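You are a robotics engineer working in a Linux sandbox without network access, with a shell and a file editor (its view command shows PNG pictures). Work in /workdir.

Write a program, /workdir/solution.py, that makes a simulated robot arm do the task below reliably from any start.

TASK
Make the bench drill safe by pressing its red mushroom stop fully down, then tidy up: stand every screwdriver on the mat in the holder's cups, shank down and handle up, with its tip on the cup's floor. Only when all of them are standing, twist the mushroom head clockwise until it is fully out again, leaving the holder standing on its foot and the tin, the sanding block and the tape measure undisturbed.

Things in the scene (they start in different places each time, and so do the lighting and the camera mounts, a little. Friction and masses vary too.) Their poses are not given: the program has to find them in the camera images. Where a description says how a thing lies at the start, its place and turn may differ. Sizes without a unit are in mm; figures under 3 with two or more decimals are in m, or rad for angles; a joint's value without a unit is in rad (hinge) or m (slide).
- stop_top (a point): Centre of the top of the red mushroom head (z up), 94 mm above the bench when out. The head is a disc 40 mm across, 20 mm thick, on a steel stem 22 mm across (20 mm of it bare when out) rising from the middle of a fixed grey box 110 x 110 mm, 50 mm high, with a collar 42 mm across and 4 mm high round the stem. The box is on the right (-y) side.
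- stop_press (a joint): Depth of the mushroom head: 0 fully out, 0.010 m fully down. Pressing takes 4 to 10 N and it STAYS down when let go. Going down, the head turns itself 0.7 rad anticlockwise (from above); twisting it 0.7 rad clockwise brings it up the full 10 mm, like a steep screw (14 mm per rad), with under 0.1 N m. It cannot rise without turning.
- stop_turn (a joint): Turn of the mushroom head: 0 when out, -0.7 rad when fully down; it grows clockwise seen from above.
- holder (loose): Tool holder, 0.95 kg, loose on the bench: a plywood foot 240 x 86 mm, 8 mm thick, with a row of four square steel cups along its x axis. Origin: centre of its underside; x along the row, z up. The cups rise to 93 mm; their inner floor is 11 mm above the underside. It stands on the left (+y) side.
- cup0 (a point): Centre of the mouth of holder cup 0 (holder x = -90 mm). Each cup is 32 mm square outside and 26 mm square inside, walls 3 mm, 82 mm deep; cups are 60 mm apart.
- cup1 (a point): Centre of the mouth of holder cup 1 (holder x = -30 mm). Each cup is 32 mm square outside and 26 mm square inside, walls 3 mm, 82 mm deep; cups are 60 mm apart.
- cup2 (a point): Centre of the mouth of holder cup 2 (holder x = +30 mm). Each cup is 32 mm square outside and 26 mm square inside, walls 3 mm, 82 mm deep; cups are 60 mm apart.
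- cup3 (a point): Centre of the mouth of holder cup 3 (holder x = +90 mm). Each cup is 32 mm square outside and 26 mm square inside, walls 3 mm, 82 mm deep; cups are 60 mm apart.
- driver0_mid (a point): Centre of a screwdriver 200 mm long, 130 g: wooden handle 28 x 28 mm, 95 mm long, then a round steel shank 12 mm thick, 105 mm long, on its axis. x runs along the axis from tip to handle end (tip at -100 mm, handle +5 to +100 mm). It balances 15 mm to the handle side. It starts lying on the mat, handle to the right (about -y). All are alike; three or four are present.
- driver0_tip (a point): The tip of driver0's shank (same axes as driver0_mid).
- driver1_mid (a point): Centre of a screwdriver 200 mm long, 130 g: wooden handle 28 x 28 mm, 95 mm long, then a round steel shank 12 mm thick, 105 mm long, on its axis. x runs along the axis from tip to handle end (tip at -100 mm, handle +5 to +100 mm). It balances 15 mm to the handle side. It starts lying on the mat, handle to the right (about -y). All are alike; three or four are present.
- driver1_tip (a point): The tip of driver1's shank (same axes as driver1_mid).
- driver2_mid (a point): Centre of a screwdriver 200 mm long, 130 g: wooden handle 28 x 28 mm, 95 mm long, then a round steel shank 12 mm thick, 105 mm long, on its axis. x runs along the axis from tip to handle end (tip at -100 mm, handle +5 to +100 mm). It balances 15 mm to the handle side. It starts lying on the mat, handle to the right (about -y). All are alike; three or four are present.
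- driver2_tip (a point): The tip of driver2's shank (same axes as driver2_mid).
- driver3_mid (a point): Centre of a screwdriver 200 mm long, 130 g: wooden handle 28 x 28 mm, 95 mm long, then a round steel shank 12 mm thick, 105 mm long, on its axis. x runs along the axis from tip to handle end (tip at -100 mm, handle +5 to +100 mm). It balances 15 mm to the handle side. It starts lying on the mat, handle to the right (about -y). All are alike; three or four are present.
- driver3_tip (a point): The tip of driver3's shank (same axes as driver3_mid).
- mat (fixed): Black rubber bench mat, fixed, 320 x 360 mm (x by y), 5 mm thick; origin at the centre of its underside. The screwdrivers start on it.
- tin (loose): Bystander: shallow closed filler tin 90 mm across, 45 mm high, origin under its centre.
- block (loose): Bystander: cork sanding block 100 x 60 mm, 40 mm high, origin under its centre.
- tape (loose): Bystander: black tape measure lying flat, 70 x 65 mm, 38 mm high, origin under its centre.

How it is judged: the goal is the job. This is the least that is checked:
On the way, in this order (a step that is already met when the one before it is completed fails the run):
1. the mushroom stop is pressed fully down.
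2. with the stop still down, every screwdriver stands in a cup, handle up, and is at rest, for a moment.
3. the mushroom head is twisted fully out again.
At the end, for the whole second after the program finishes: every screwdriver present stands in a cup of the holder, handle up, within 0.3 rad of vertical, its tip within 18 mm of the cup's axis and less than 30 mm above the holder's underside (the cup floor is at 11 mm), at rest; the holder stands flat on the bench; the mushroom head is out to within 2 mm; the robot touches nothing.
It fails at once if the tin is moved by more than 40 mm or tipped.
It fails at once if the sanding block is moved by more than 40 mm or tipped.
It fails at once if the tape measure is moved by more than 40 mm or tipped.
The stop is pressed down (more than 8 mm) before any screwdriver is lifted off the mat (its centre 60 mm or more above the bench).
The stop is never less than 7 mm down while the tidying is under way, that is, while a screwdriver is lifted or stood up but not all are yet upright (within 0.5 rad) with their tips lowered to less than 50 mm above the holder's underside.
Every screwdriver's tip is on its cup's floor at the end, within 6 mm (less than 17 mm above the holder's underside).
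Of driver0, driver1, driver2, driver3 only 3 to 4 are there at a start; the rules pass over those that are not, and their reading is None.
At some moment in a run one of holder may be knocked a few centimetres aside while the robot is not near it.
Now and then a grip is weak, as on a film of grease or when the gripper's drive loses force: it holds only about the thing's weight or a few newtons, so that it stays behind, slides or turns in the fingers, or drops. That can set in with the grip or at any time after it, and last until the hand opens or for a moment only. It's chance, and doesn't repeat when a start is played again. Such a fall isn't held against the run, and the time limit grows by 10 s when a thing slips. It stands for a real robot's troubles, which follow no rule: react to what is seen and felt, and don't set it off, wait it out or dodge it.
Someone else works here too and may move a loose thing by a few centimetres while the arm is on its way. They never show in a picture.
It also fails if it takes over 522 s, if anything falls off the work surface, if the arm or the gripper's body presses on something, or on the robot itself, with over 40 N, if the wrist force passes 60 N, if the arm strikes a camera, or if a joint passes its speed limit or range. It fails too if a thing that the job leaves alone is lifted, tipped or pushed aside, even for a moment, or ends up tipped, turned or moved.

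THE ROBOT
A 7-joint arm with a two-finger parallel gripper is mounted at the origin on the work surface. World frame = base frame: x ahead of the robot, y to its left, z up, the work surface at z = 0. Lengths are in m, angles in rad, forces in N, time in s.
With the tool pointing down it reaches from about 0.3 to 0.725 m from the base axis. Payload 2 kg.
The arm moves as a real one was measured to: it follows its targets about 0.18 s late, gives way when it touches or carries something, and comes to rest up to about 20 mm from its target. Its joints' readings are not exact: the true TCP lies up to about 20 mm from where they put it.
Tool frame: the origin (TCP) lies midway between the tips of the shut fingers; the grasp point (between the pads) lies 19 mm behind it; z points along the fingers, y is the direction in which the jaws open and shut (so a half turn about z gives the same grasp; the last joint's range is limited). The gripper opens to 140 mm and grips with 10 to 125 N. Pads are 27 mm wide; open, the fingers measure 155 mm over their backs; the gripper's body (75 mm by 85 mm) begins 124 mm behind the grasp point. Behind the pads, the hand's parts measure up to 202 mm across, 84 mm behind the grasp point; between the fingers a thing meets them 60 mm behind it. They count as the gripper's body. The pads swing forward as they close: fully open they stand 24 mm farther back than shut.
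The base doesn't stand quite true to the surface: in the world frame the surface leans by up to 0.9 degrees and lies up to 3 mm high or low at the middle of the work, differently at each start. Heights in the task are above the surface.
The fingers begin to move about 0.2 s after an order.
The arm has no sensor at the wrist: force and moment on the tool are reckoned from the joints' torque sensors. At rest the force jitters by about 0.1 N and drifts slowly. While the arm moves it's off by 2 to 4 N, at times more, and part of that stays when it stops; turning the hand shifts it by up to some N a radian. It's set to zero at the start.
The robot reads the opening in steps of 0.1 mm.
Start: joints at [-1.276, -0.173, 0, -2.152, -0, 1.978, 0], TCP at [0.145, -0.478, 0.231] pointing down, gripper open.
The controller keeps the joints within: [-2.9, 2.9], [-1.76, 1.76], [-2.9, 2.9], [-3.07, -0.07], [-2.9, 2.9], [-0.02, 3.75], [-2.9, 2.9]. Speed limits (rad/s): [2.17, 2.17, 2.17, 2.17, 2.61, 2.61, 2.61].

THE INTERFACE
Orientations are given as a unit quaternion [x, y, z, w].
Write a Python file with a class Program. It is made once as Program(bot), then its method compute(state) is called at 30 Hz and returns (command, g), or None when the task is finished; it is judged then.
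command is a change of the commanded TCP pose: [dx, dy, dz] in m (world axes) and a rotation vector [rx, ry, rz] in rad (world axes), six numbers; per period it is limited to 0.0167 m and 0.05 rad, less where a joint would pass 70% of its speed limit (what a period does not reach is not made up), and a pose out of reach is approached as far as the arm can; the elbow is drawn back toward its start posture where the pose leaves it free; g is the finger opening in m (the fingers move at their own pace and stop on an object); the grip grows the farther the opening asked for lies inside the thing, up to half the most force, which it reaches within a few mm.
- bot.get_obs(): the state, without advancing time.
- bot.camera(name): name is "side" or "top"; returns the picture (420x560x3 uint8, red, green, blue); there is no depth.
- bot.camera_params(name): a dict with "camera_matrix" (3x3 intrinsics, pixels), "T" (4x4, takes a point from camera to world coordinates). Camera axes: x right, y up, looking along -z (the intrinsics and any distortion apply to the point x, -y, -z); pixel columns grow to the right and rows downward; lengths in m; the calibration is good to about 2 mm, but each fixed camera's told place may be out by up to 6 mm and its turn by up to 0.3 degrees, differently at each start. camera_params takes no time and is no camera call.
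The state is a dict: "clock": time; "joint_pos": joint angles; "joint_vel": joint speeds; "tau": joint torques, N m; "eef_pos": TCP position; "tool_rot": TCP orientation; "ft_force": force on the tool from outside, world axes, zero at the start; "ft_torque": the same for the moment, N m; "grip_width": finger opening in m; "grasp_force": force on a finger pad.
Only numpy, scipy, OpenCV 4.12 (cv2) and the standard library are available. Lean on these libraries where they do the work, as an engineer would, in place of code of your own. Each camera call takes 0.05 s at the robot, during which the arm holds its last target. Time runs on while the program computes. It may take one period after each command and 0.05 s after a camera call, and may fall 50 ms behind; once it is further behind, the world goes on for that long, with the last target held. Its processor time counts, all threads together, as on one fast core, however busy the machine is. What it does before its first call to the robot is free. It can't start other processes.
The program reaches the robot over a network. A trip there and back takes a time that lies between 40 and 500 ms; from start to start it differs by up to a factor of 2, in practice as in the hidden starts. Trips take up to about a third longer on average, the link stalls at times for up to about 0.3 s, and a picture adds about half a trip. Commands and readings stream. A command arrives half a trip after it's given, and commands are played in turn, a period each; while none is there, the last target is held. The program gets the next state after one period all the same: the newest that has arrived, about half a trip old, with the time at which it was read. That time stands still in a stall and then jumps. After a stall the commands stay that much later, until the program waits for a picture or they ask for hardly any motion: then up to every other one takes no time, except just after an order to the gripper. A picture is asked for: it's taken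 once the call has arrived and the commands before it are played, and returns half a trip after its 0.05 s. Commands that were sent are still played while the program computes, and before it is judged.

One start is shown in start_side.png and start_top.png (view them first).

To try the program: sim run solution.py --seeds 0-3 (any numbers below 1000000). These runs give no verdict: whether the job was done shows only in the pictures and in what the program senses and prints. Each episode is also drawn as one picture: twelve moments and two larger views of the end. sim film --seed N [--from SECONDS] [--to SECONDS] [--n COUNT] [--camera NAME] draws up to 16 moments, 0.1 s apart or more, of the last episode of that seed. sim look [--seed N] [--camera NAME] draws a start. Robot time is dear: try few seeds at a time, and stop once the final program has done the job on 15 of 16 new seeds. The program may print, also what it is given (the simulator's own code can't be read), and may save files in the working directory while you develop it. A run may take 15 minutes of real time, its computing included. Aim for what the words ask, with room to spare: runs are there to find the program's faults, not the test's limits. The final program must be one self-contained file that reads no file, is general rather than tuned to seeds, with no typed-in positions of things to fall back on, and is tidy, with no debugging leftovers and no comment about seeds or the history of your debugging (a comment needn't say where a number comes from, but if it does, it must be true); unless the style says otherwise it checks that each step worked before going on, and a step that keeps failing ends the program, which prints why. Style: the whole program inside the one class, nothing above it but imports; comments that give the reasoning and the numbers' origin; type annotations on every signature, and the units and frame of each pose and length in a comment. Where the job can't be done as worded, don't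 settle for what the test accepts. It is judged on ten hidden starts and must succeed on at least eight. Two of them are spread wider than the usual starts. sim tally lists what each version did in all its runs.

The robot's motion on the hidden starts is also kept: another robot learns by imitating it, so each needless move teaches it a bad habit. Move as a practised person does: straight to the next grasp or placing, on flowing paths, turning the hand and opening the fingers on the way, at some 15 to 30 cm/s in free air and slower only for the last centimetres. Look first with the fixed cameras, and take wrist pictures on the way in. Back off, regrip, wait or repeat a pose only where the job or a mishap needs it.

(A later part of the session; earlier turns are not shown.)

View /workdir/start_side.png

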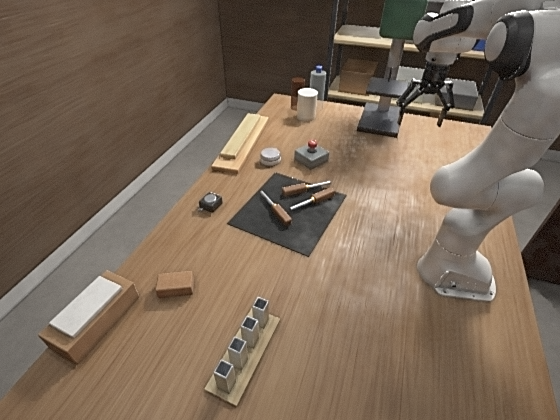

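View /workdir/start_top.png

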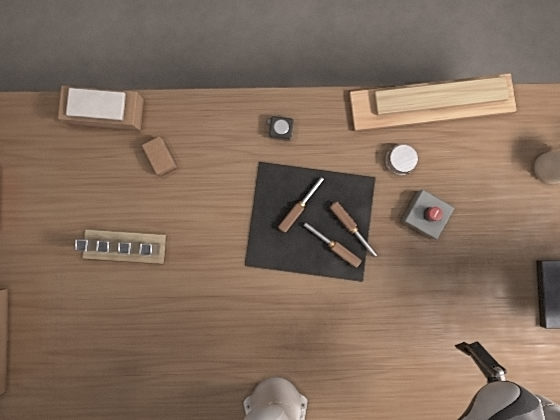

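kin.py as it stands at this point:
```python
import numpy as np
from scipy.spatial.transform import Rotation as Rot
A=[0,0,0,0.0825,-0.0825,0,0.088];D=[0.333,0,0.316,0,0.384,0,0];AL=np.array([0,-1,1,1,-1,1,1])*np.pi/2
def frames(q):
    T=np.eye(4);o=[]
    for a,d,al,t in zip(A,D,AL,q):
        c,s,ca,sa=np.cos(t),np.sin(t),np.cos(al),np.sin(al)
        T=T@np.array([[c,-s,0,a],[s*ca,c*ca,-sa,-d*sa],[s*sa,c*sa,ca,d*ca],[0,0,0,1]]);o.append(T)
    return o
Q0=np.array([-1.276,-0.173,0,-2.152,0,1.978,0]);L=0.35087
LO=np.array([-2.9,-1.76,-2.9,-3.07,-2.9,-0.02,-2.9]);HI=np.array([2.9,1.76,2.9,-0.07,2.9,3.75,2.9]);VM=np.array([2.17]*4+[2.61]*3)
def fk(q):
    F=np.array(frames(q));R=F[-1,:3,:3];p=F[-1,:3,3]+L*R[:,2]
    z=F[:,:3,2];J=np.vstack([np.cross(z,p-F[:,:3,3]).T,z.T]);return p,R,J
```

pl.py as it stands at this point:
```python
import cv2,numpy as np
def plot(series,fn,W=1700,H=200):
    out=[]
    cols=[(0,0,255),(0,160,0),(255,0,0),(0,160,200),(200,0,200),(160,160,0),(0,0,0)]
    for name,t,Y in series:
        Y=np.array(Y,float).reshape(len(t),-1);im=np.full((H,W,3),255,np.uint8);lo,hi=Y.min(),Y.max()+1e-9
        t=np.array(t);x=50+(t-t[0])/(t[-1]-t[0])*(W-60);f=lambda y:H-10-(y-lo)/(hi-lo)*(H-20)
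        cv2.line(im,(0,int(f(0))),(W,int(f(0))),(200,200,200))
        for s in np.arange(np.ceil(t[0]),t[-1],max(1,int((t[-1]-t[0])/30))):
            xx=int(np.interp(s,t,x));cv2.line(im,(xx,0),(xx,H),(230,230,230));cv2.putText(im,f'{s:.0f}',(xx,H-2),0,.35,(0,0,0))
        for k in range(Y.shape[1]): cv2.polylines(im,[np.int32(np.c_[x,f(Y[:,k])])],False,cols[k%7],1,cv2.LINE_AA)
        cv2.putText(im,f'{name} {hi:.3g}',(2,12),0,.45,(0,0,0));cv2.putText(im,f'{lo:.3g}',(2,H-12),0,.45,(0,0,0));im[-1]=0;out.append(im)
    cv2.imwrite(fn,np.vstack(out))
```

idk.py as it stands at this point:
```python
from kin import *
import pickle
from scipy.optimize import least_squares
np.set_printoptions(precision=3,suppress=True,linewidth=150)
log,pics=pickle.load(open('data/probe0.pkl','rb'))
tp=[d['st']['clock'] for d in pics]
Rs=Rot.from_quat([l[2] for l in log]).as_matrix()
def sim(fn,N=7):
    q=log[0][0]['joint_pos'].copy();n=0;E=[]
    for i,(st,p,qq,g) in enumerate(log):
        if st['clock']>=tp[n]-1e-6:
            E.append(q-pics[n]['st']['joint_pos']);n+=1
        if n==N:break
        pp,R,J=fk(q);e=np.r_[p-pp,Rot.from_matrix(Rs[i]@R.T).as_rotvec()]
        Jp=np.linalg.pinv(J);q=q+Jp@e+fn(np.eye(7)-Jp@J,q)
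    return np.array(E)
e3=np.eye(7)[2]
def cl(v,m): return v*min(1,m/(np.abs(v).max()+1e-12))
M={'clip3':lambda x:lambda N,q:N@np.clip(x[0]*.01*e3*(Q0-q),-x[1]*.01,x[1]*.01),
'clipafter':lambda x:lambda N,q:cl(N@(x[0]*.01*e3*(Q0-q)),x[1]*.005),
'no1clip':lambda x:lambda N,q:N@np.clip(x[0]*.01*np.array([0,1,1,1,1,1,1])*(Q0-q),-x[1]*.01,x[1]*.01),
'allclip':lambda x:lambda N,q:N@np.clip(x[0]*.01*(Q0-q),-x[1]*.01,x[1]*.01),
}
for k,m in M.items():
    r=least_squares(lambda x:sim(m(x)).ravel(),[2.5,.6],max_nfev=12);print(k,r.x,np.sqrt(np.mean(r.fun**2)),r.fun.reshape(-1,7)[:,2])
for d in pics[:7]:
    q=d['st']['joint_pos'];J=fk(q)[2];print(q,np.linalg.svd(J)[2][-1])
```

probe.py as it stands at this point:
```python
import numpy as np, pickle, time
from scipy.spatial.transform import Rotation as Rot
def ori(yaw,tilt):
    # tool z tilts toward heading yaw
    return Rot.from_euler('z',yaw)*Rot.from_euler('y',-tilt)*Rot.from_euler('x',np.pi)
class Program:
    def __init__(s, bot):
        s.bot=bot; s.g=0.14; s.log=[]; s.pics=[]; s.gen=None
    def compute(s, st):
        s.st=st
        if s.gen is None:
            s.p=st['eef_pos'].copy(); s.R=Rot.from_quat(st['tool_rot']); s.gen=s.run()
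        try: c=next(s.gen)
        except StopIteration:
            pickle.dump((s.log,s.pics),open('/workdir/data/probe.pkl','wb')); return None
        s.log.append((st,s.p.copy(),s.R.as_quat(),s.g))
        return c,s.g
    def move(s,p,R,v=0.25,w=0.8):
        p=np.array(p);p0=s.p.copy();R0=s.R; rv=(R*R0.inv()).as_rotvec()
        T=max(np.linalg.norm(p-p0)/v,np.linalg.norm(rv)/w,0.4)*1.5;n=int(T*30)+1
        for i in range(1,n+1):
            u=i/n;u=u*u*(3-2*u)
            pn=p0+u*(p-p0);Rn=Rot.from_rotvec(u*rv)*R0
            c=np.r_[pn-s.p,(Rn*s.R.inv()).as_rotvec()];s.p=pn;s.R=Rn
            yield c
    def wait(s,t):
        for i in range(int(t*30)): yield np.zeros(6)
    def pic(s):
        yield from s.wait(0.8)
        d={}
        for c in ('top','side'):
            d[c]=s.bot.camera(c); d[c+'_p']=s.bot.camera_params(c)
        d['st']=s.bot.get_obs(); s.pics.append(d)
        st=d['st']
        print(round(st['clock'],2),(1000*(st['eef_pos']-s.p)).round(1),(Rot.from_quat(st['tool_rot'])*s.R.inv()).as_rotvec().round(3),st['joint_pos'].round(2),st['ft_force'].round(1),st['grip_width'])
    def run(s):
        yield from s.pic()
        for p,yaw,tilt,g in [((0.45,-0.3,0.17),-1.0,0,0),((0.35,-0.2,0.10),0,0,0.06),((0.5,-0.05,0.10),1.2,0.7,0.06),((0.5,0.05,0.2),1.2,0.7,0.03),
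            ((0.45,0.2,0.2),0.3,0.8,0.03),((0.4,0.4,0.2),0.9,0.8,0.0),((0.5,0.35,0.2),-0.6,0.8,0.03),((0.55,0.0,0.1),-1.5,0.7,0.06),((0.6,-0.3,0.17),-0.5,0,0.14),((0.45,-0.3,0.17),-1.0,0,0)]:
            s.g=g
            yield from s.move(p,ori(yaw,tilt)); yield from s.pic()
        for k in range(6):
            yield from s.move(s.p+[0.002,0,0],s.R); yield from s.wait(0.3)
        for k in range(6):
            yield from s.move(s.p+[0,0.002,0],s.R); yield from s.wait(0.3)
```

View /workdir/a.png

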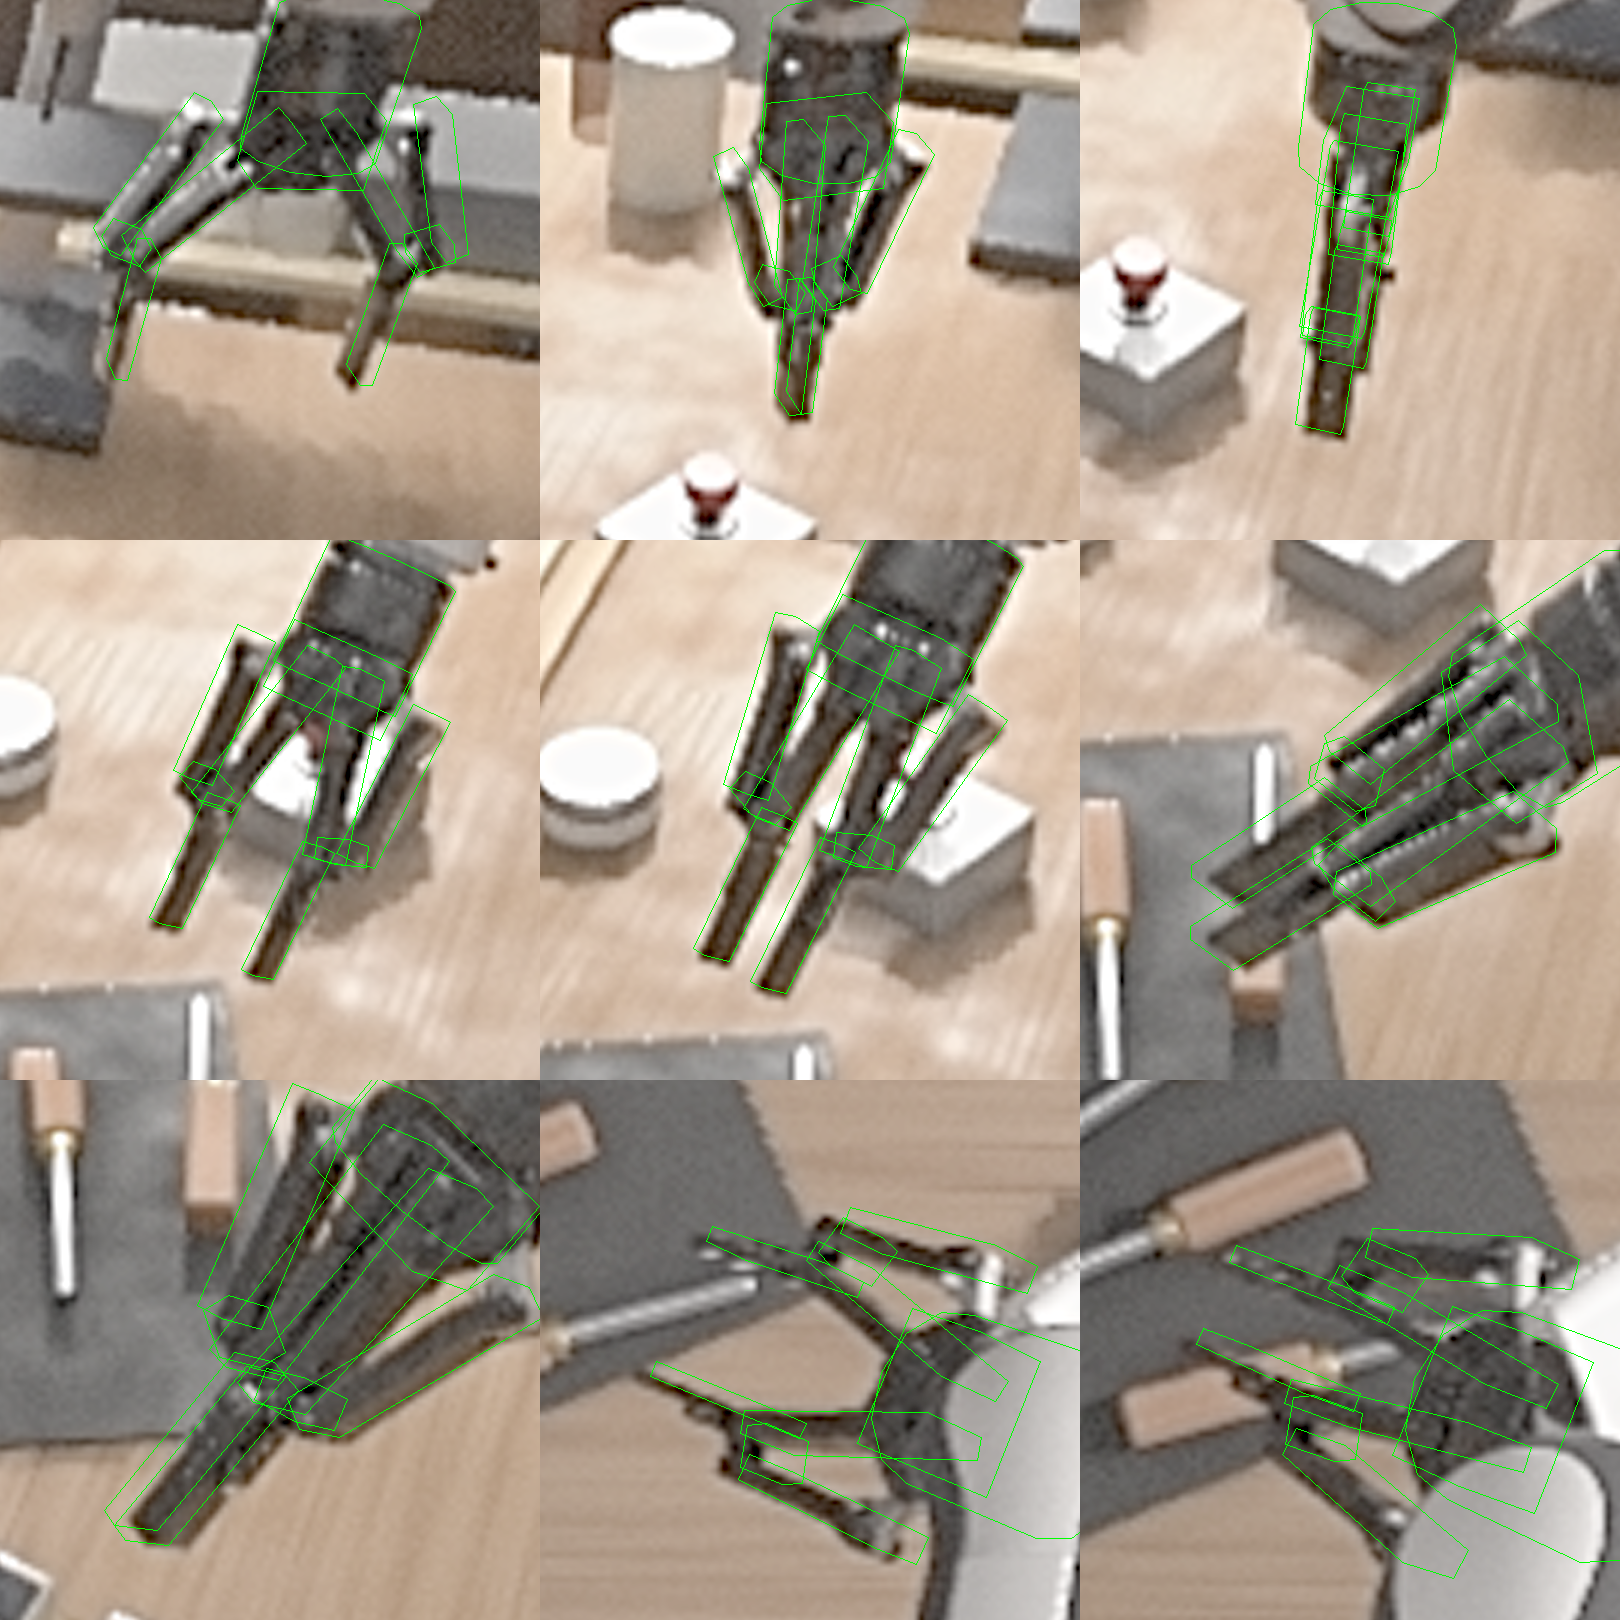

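```bash
cd /workdir; python3 - <<'E'
s=open('probe.py').read()
s=s[:s.index('    def run')]+'''    def run(s):
        yield from s.pic()
        for p,yaw,tilt,g in [((0.5,-0.28,0.15),1.0,0.4,0),((0.35,-0.15,0.08),1.3,0.6,0.05),((0.62,0.0,0.08),1.7,0.6,0.05),((0.45,0.15,0.12),1.6,0.3,0.09),
            ((0.45,0.3,0.22),1.9,0.9,0.028),((0.3,0.42,0.22),2.7,0.9,0.028),((0.4,0.3,0.22),2.0,-0.9,0.028),((0.55,0.25,0.22),2.2,-0.8,0.028),((0.5,-0.1,0.1),1.2,-0.6,0.05),((0.4,-0.35,0.16),0.5,0.0,0.08),((0.45,0.3,0.25),2.1,-0.9,0.028)]:
            s.g=g
            yield from s.move(p,ori(yaw,tilt)); yield from s.wait(0.3); yield from s.pic()
        for a in range(3):
          for d in (0.015,-0.03,0.015):
            yield from s.move(s.p+d*np.eye(3)[a],s.R,v=0.025); yield from s.wait(0.3)
        for a in range(3):
          for d in (0.06,-0.12,0.06):
            yield from s.move(s.p,Rot.from_rotvec(d*np.eye(3)[a])*s.R,w=0.15); yield from s.wait(0.3)
        yield from s.wait(1)
'''
open('probe.py','w').write(s)
E
sim run probe.py --seeds 3; cp data/probe.pkl data/probe3.pkl
cat > fr.py <<'E'
from kin import *
from pl import *
import pickle
log,pics=pickle.load(open('data/probe3.pkl','rb'))
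q=log[0][0]['joint_pos'].copy();Q=[]
for st,p,qq,g in log:
    for it in range(2):
        pp,R,J=fk(q);e=np.r_[p-pp,(Rot.from_quat(qq)*Rot.from_matrix(R).inv()).as_rotvec()];Jp=np.linalg.pinv(J)
        q=q+Jp@e+(it==0)*(np.eye(7)-Jp@J)[:,2]*np.clip(-.022*q[2],-.0046,.0046)
    Q.append(q)
Q=np.array(Q);t=np.array([l[0]['clock'] for l in log]);M=np.array([l[0]['joint_pos'] for l in log]);m=t>pics[-1]['st']['clock']+.1
plot([(f'q{j+1}',t[m],np.c_[Q[m,j],M[m,j]]-Q[m,j][0]) for j in range(7)],'a.png',H=180)
E
python3 fr.py
```

View /workdir/a.png

```text
seed 3: ran (78.36 s, 0.05 s of it while the program computed)
  peaks (forces smoothed over 0.04 s; joint_speed as a share of its limit): {'wrist_N': 1.48, 'joint_speed': 0.41}; upsets: ['holder was moved 25 mm at 17.4 s', 'holder knocked at 41.1 s']
  printed:
    1.81 [-0. -0.  0.] [-0.  0. -0.] [-1.28 -0.17  0.   -2.15  0.    1.98  0.  ] [-0.1 -0.2 -0.1] 0.139932
    8.4 [-5.6 -3.7 -5.3] [-0.011  0.01  -0.019] [-0.8   0.15  0.09 -2.03  0.43  2.08 -1.93] [-2.3 -0.7 -0. ] 0.0
    11.97 [-0.2 -7.8 -8.6] [-0.004  0.024 -0.007] [-0.83 -0.01  0.03 -2.47  0.56  2.05 -2.46] [-2.1 -1.8 -3. ] 0.049956
    16.32 [-0.2  0.4 -3.7] [ 0.009 -0.018 -0.001] [-0.46  0.55  0.22 -1.69  0.49  1.95 -2.21] [-3.2 -1.9 -2.9] 0.049956
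    20.19 [-2.9  3.5  0. ] [0.025 0.021 0.017] [-0.05 -0.14  0.19 -2.45  0.47  2.26 -1.79] [ 0.2 -2.4 -1.8] 0.089976
    23.71 [-1.3 -4.9 -8.3] [-0.024  0.007 -0.015] [ 0.03  0.07  0.07 -2.15  0.89  1.83 -2.19] [-1.4 -1.8 -2.2] 0.028013999999999997
    27.52 [-1.   3.6 -3.7] [-0.005  0.004 -0.028] [ 0.28  0.32  0.25 -1.8   0.64  1.54 -2.31] [-0.3 -2.1 -2.6] 0.028013999999999997
    33.38 [ 1.2 -0.8 -3.8] [0.009 0.007 0.016] [ 1.08  0.29  0.02 -1.81 -0.67  1.48 -0.76] [-2.  -2.  -1.8] 0.028013999999999997
    36.67 [-0.9  0.6 -5.3] [-0.001  0.01  -0.031] [ 0.95  0.26 -0.14 -1.85 -0.76  1.81 -1.06] [-1.3 -2.7 -1.9] 0.028013999999999997
    41.46 [-6.8 -0.5 -2.1] [0.009 0.022 0.01 ] [ 0.39  0.25 -0.29 -2.07 -0.49  1.96 -0.85] [-3.  -2.4 -0.3] 0.049956
    45.49 [-6.3  1.5 -2.4] [-0.    0.01 -0.01] [-0.39 -0.03 -0.33 -2.18 -0.02  2.14 -1.2 ] [-3.4 -0.2 -2.6] 0.08004
    51.74 [ 0.1 -2.8 -3.6] [-0.004 -0.01  -0.004] [ 0.87  0.28  0.21 -1.78 -0.8   1.48 -0.84] [-1.2 -1.7 -2.6] 0.028013999999999997
seed 3 drawn, picture: /workdir/pics/film_14_3.png
1 run
```

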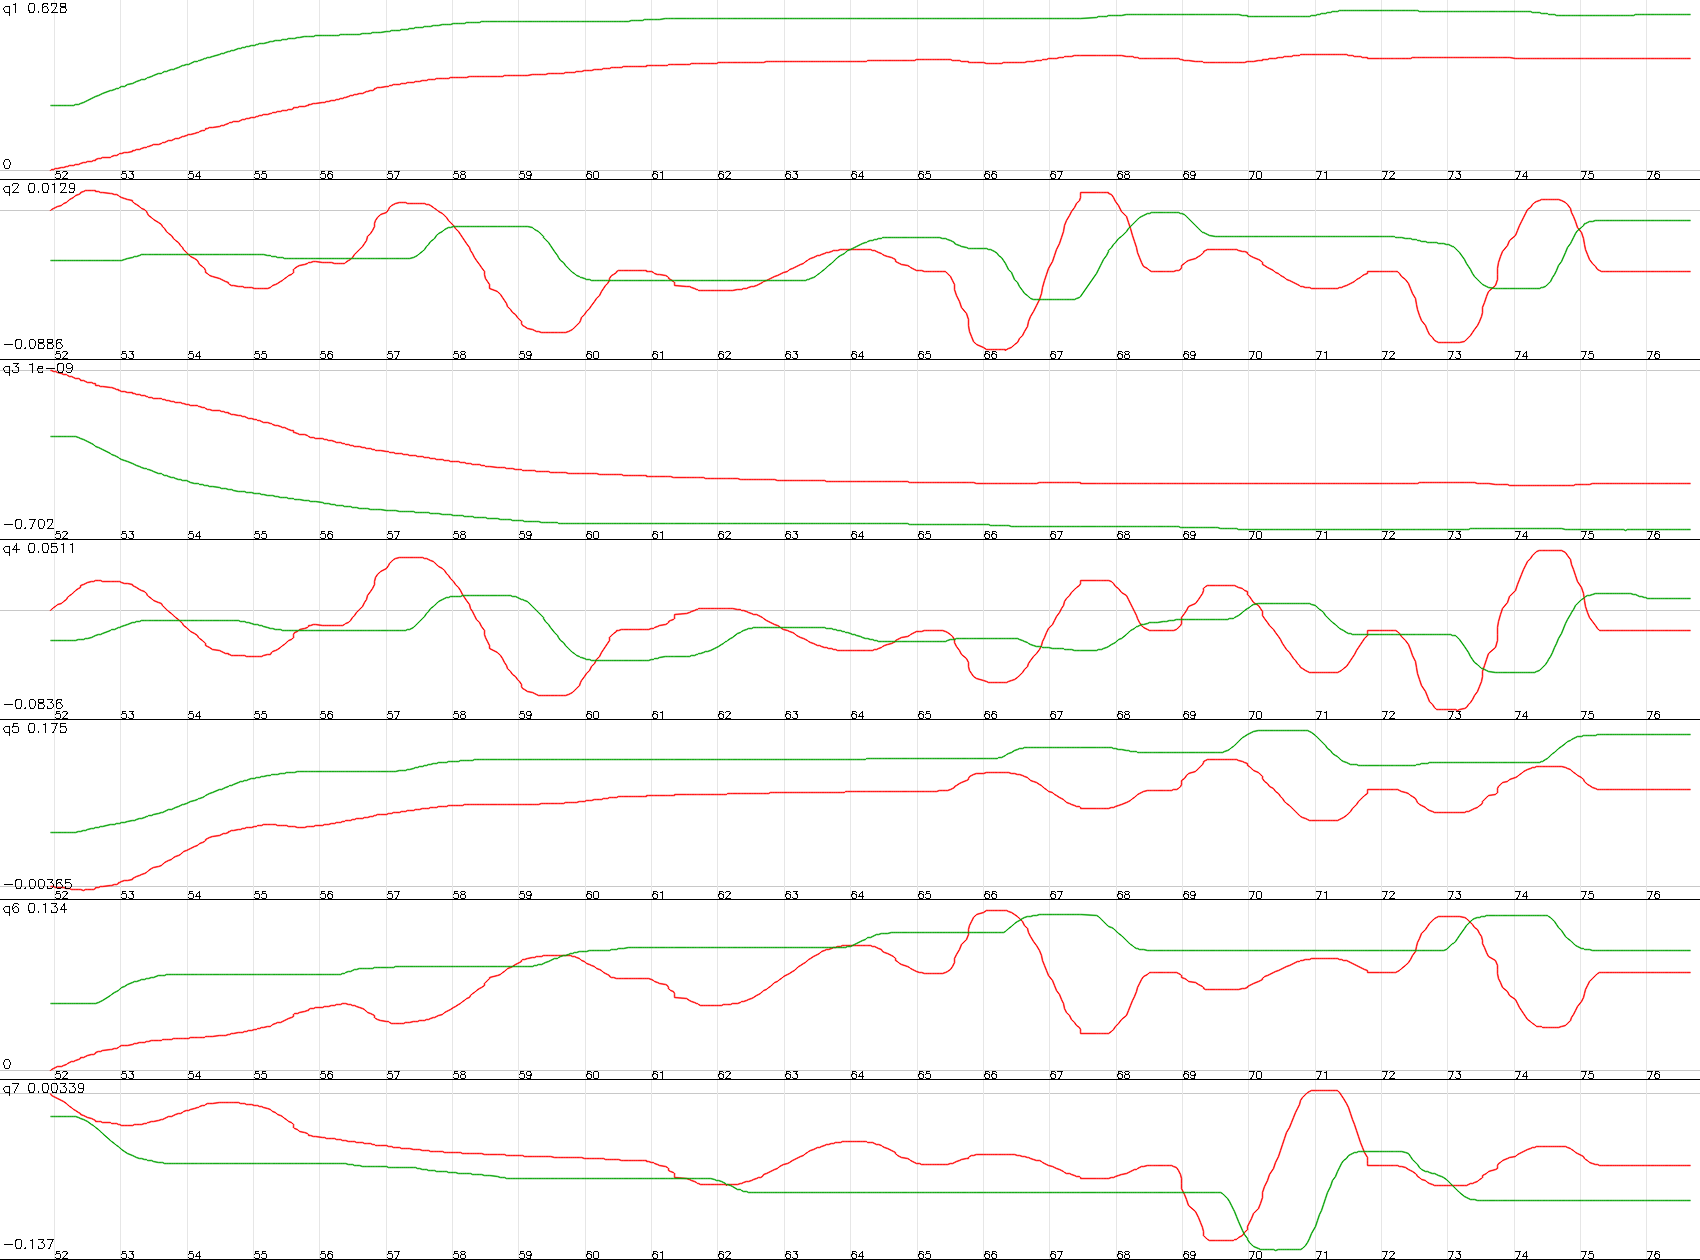

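```bash
cd /workdir; cat > idk.py <<'E'
from kin import *
import pickle
from scipy.optimize import least_squares
np.set_printoptions(precision=3,suppress=True,linewidth=150)
DS=[]
for f,N in (('0',7),('3',12)):
    log,pics=pickle.load(open(f'data/probe{f}.pkl','rb'))
    S=[d['st'] for d in pics[:N]]+([log[-1][0]] if f=='3' else [])
    DS.append((log,S,Rot.from_quat([l[2] for l in log]).as_matrix()))
print(DS[1][1][-1]['joint_pos'],np.linalg.svd(fk(DS[1][1][-1]['joint_pos'])[2])[2][-1])
def sim(fn):
  E=[]
  for log,S,Rs in DS:
    q=log[0][0]['joint_pos'].copy();n=0
    for i in range(0,len(log)):
        st,p,qq,g=log[i]
        if st['clock']>=S[n]['clock']-1e-6:
            E.append(q-S[n]['joint_pos']);n+=1
        if n==len(S):break
        if i%3:continue
        for it in range(2):
          pp,R,J=fk(q);e=np.r_[p-pp,Rot.from_matrix(Rs[i]@R.T).as_rotvec()]
          Jp=np.linalg.pinv(J);q=q+Jp@e+(3*fn(np.eye(7)-Jp@J,q) if it==0 else 0)
  return np.array(E)
e3=np.eye(7)[2]
def cl(v,m): return v*min(1,m/(np.abs(v).max()+1e-12))
M={'clip3':([2.2,.46],lambda x:lambda N,q:N@np.clip(x[0]*.01*e3*(Q0-q),-x[1]*.01,x[1]*.01)),
'no1clip':([4,.3],lambda x:lambda N,q:N@np.clip(x[0]*.01*np.array([0,1,1,1,1,1,1])*(Q0-q),-x[1]*.01,x[1]*.01)),
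'no1clipafter':([4,.3],lambda x:lambda N,q:cl(N@(x[0]*.01*np.array([0,1,1,1,1,1,1])*(Q0-q)),x[1]*.01)),
'no17clipafter':([4,.3],lambda x:lambda N,q:cl(N@(x[0]*.01*np.array([0,1,1,1,1,1,0])*(Q0-q)),x[1]*.01)),
'w':([0,1,2,1,1,1,0,.3],lambda x:lambda N,q:cl(N@(x[:7]*.01*(Q0-q)),x[7]*.01)),
}
for k,(x0,m) in M.items():
    r=least_squares(lambda x:sim(m(x)).ravel(),x0,max_nfev=10,diff_step=1e-3);print(k,r.x,np.sqrt(np.mean(r.fun**2)),r.fun.reshape(-1,7)[:,2],flush=True)
E
time python3 idk.py
```

```text
[ 1.224  0.308 -0.202 -1.743 -0.687  1.526 -0.912] [ 0.64   0.036 -0.732 -0.02   0.169  0.11  -0.109]
clip3 [1.553 0.686] 0.052541492428654656 [ 0.     0.045  0.047  0.007  0.017 -0.034 -0.121  0.    -0.008 -0.003 -0.057  0.011 -0.001 -0.078  0.116  0.152  0.094 -0.032  0.244  0.203]
no1clip [2.428 0.398] 0.04665736395140615 [ 0.     0.049 -0.    -0.031 -0.005 -0.053 -0.082  0.    -0.02  -0.017 -0.018  0.036 -0.005 -0.05   0.066  0.101  0.072 -0.123  0.234  0.163]
no1clipafter [0.985 0.341] 0.1969928286125211 [ 0.     0.089  0.071 -0.044 -0.08  -0.133 -1.101  0.     0.048  0.04   0.191  0.275  0.21   0.256  0.307  0.264  0.119 -0.091  0.2    0.108]
no17clipafter [1.853 0.217] 0.04933605443624714 [ 0.     0.038  0.027  0.004 -0.014 -0.078  0.003  0.     0.002 -0.003  0.008  0.073  0.038  0.013  0.138  0.085  0.021 -0.163  0.286  0.001]
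w [-0.033  0.751  1.785  1.213  0.817  2.064  0.016  0.905] 0.020754279534951223 [ 0.     0.026  0.022 -0.005 -0.006 -0.012  0.023  0.    -0.012 -0.012 -0.034  0.007 -0.014 -0.045  0.023  0.032  0.01  -0.058  0.05   0.021]

real	2m40.183s
user	2m40.205s
sys	0m0.176s
```

```bash
cd /workdir; cat > fr.py <<'E'
from kin import *
from pl import *
import pickle
log,pics=pickle.load(open('data/probe3.pkl','rb'))
W=np.array([0,.8,1.8,1.2,.8,2,0])*.01
L_=[l for l in log if l[0]['clock']>=pics[-1]['st']['clock']]
q=L_[0][0]['joint_pos'].copy();Q=[]
for st,p,qq,g in L_:
    for it in range(2):
        pp,R,J=fk(q);e=np.r_[p-pp,(Rot.from_quat(qq)*Rot.from_matrix(R).inv()).as_rotvec()];Jp=np.linalg.pinv(J)
        q=q+Jp@e+(it==0)*(np.eye(7)-Jp@J)@(W*(Q0-q))
    Q.append(q)
Q=np.array(Q);t=np.arange(len(L_))/30;M=np.array([l[0]['joint_pos'] for l in L_]);tau=np.array([l[0]['tau'] for l in L_])
d=14
S=[(f'q{j+1}',t[d:],np.c_[Q[:-d,j]-M[d:,j],(tau[d:,j]-tau[:,j].mean())/30,np.gradient(M[d:,j])*10]) for j in range(7)]
P=np.array([l[1] for l in L_]);X=np.array([l[0]['eef_pos'] for l in L_])
S.append(('p',t[d:],np.c_[P[:-d]-P[0],X[d:]-P[0]]))
plot(S,'a.png',H=180)
c=np.array([l[0]['clock'] for l in L_]);print((c-t-c[0])[::15].round(2))
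E
python3 fr.py
```

View /workdir/a.png

```text
[ 0.    0.05 -0.02  0.03  0.05  0.04  0.07  0.05  0.03  0.07  0.05  0.05
  0.05  0.06  0.07  0.06  0.07  0.07  0.02  0.02  0.03  0.06  0.05  0.07
  0.07  0.05  0.02 -0.01  0.04  0.06  0.07  0.05  0.04  0.07  0.06  0.07
  0.04  0.03  0.04  0.06  0.05  0.03  0.06  0.07 -0.    0.07  0.07  0.05
  0.05  0.02]
```

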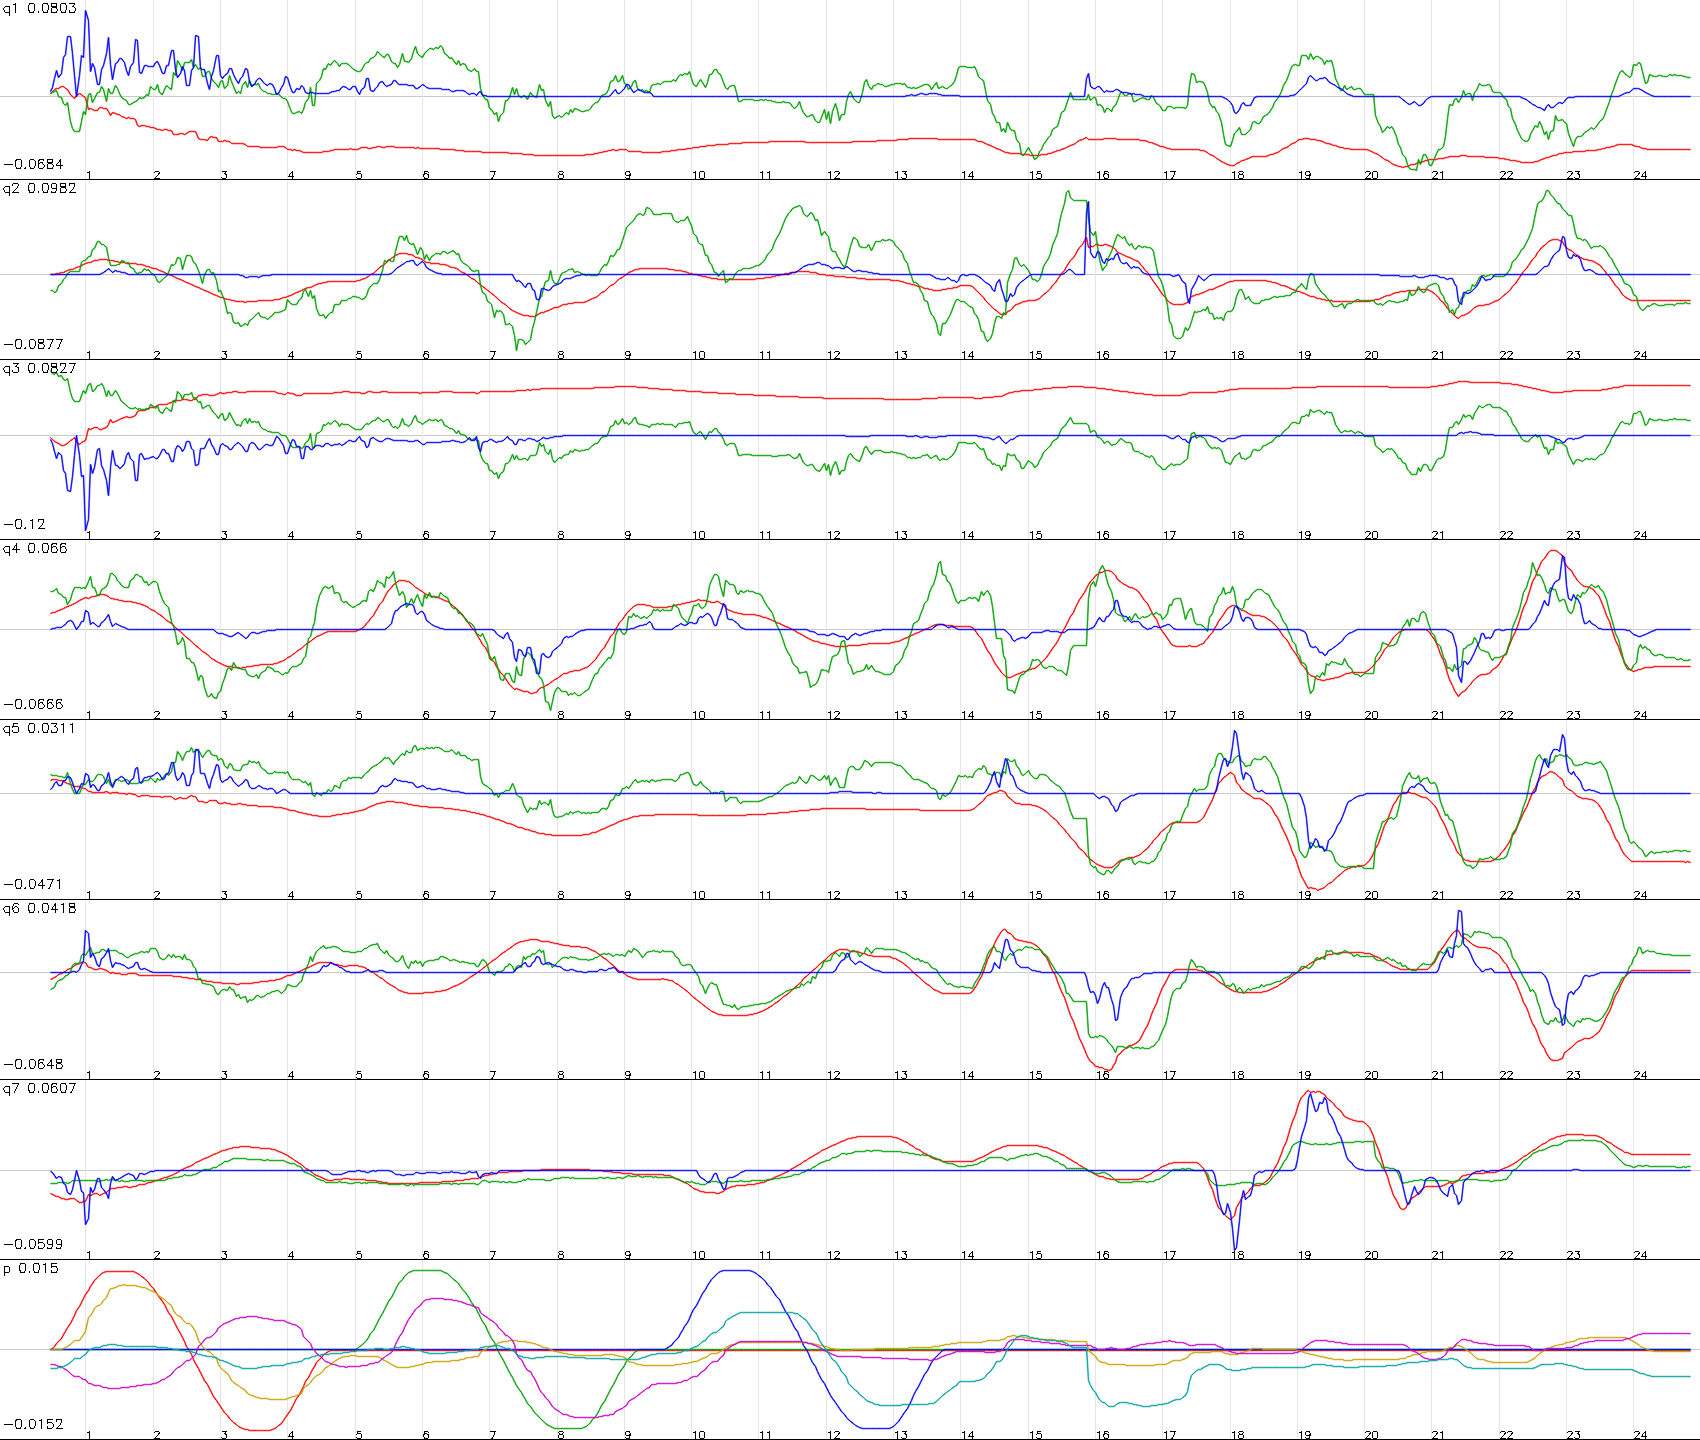

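```bash
cd /workdir; cat > id2.py <<'E'
from kin import *
from pl import *
import pickle
from scipy.optimize import least_squares
np.set_printoptions(precision=3,suppress=True,linewidth=150)
log,pics=pickle.load(open('data/probe3.pkl','rb'))
L_=[l for l in log if l[0]['clock']>=pics[-1]['st']['clock']]
c=np.array([l[0]['clock'] for l in L_]);c-=c[0];tc=np.arange(len(L_))/30
M=np.array([l[0]['joint_pos'] for l in L_]);V=np.array([l[0]['joint_vel'] for l in L_]);tau=np.array([l[0]['tau'] for l in L_])
P=np.array([l[1] for l in L_]);Rs=Rot.from_quat([l[2] for l in L_])
m=c>5
FK=[fk(q) for q in M];J=np.array([f[2] for f in FK]);X=np.array([f[0] for f in FK]);RX=Rot.from_matrix([f[1] for f in FK])
for d in (.2,.27,.33,.4,.47):
  i=np.clip(np.round((c-d)*30).astype(int),0,None)
  e=np.c_[P[i]-X,(Rs[i]*RX.inv()).as_rotvec()];dq=np.einsum('nij,nj->ni',np.linalg.pinv(J),e)
  def f(x,full=False):
    Kq=x[:7];Jf=J.copy();z=RX.as_matrix()[:,:,2]*x[9]
    Jf[:,:3]-=np.cross(J[:,3:].transpose(0,2,1),z[:,None]).transpose(0,2,1)
    K=np.diag(Kq)+np.einsum('nki,k,nkj->nij',Jf,np.repeat(x[7:9],3),Jf)
    D=np.diag([4,6,5,5,3,2,1])+np.einsum('nki,k,nkj->nij',Jf,np.repeat([37,2],3),Jf)
    t=np.einsum('nij,nj->ni',K,dq)-x[10]*np.einsum('nij,nj->ni',D,V)
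    r=(tau-t)[m];A=np.c_[np.ones(m.sum()),M[m][:,[1,3]]];r[:,[1,3]]-=A@np.linalg.lstsq(A,r[:,[1,3]],rcond=None)[0];r-=r.mean(0)
    if full:return t[m],r
    return (r/[1,1,1,1,.4,.4,.15]).ravel()
  r=least_squares(f,[40,30,50,25,35,25,10,750,15,0.1,1.]);print(d,r.x,np.sqrt(np.mean(r.fun**2)))
  if d==.33:
    t,rr=f(r.x,True);plot([(f'q{j+1}',c[m],np.c_[t[:,j],t[:,j]+rr[:,j],np.clip(V[m,j]*100,-1,1)*t[:,j].std()]) for j in range(7)],'a.png',H=180)
E
python3 id2.py
```

View /workdir/a.png

```text
0.2 [  3.849  22.934 -31.136  13.009  19.969  14.681   6.078 146.754   3.504   0.142  -0.228] 0.9067003534636987
0.27 [ 10.61   26.492 -21.696  14.745  23.322  16.633   7.185 182.039   5.113   0.149   0.159] 0.8346526323714726
0.33 [ 15.667  29.093 -12.771  16.217  26.618  18.431   8.217 219.517   6.709   0.161   0.489] 0.7628340288434061
0.4 [ 19.808  31.497  -3.732  17.947  30.548  20.621   9.355 271.402   8.981   0.185   0.832] 0.6623462435521089
0.47 [ 21.493  32.408   5.303  19.352  34.127  22.352  10.345 318.931  10.995   0.207   0.999] 0.5623118205196844
```

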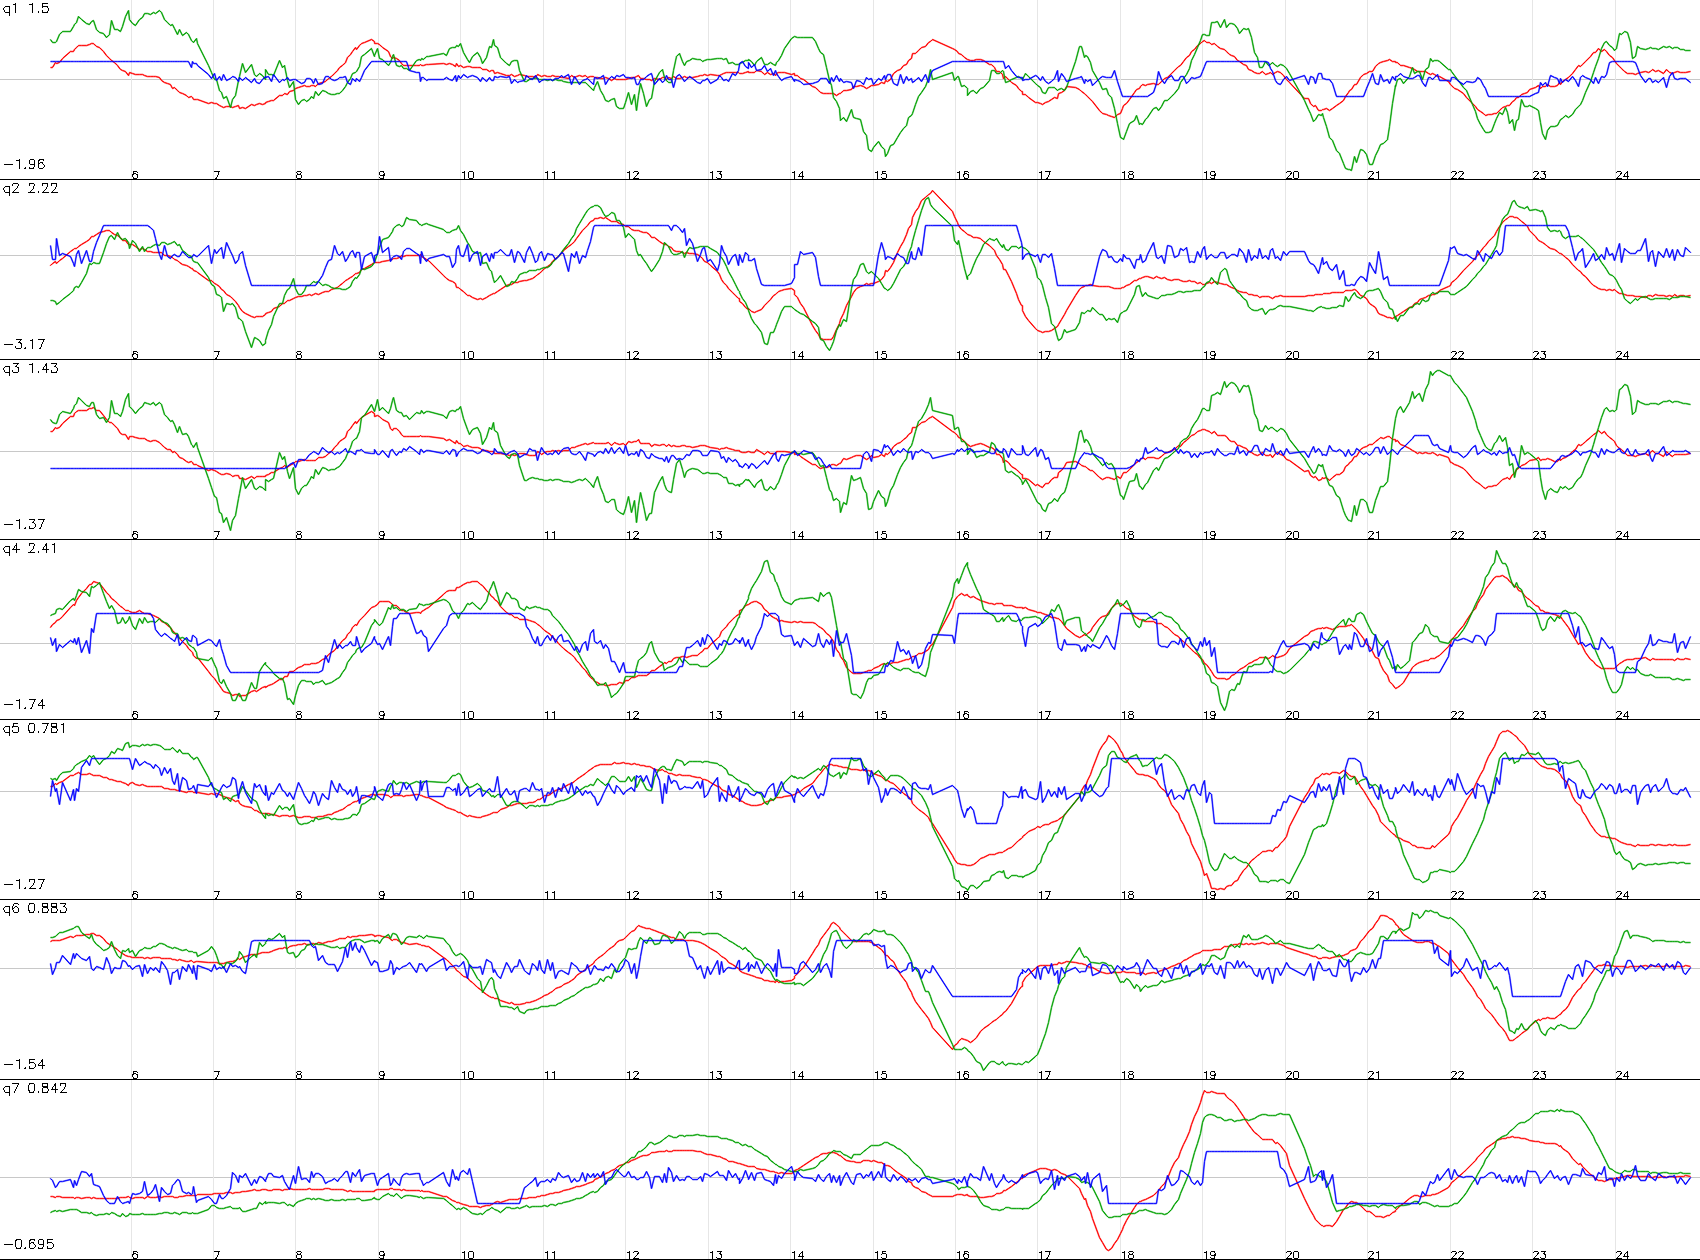

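```bash
cd /workdir; sed -i 's/for d in (.2,.27,.33,.4,.47):/for d in (.5,.55,.6,.65,.7):/; s/d==.33/d==.6/; s/^m=c>5/m=c>16.5/' id2.py; python3 id2.py; sed -i 's/^m=c>16.5/m=(c>5)\&(c<15.5)/;s/(.5,.55,.6,.65,.7)/(.3,.35,.4,.45,.5,.55)/' id2.py; python3 id2.py
```

View /workdir/a.png

```text
0.5 [ 42.643  37.838  28.59   15.594  35.148  26.94   10.53  385.036  10.332   0.22    0.91 ] 0.5423828570385397
0.55 [ 49.071  37.329  58.48   17.64   36.798  27.221  11.848 385.576  11.507   0.241   0.92 ] 0.4433345483578621
0.6 [ 52.615  35.783  76.647  18.046  37.09   26.747  12.386 363.62   11.497   0.254   0.644] 0.41773226908279143
0.65 [ 52.418  34.346 100.167  17.706  35.987  25.787  11.991 329.139  11.456   0.268   0.173] 0.4430490581889189
0.7 [ 48.06   33.625 106.79   16.809  33.644  24.366  10.625 281.842  11.289   0.276  -0.356] 0.5083316742140683
0.3 [-52.679  29.283  80.723  18.802  27.304  10.703  11.56  167.824  11.545   0.174   0.36 ] 0.5440281735232361
0.35 [-42.778  31.74  116.79   19.699  30.772  12.329  11.263 201.772  12.693   0.184   0.555] 0.5033915708460888
0.4 [-32.006  33.2   154.8    20.151  33.492  13.862  11.06  238.11   13.411   0.194   0.716] 0.4662255714457015
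0.45 [-19.942  35.003 215.026  20.723  36.893  15.543  10.733 281.144  14.455   0.207   0.813] 0.42624320852099784
0.5 [-10.445  35.626 279.748  20.714  39.134  17.027  10.662 320.877  14.806   0.217   0.829] 0.39571386423294286
0.55 [ -5.342  36.301 342.61   20.482  41.604  18.571  10.854 358.125  14.832   0.227   0.67 ] 0.37719595491439245
```

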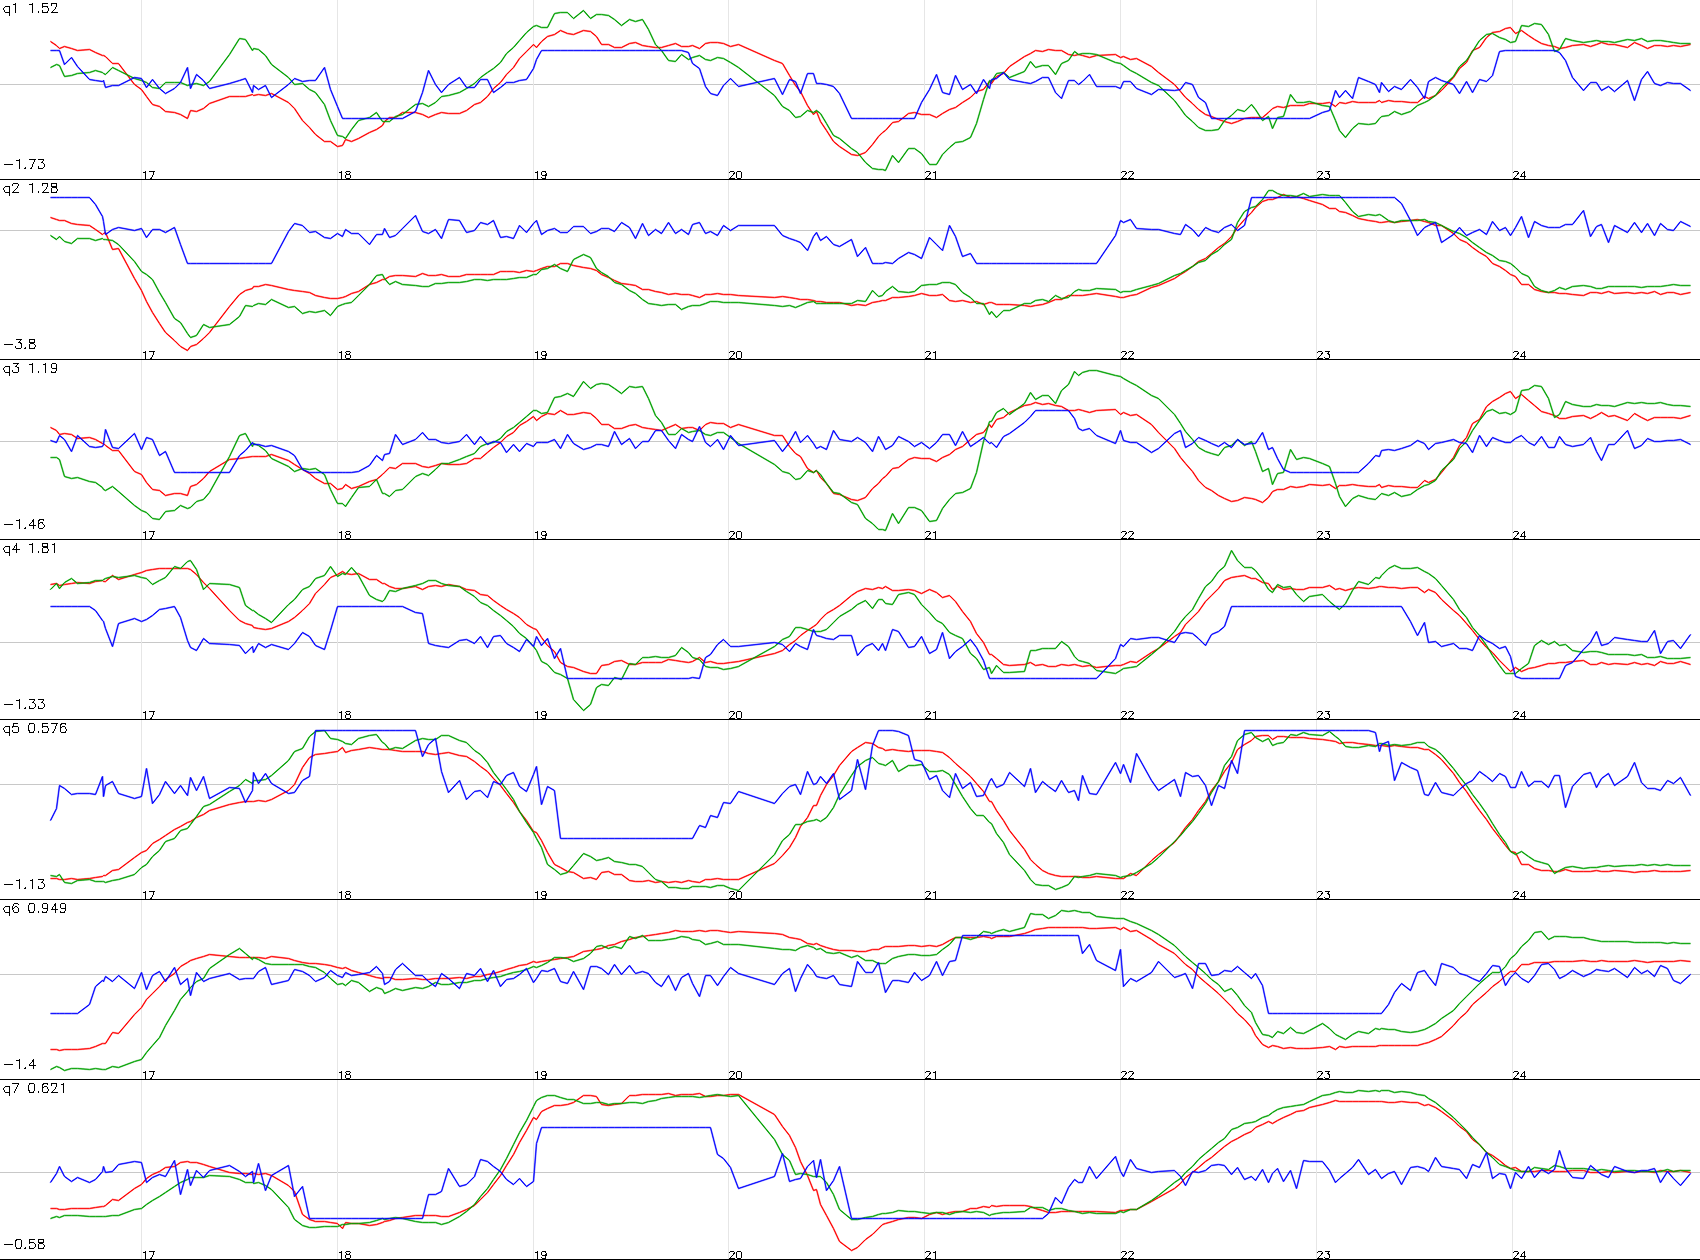

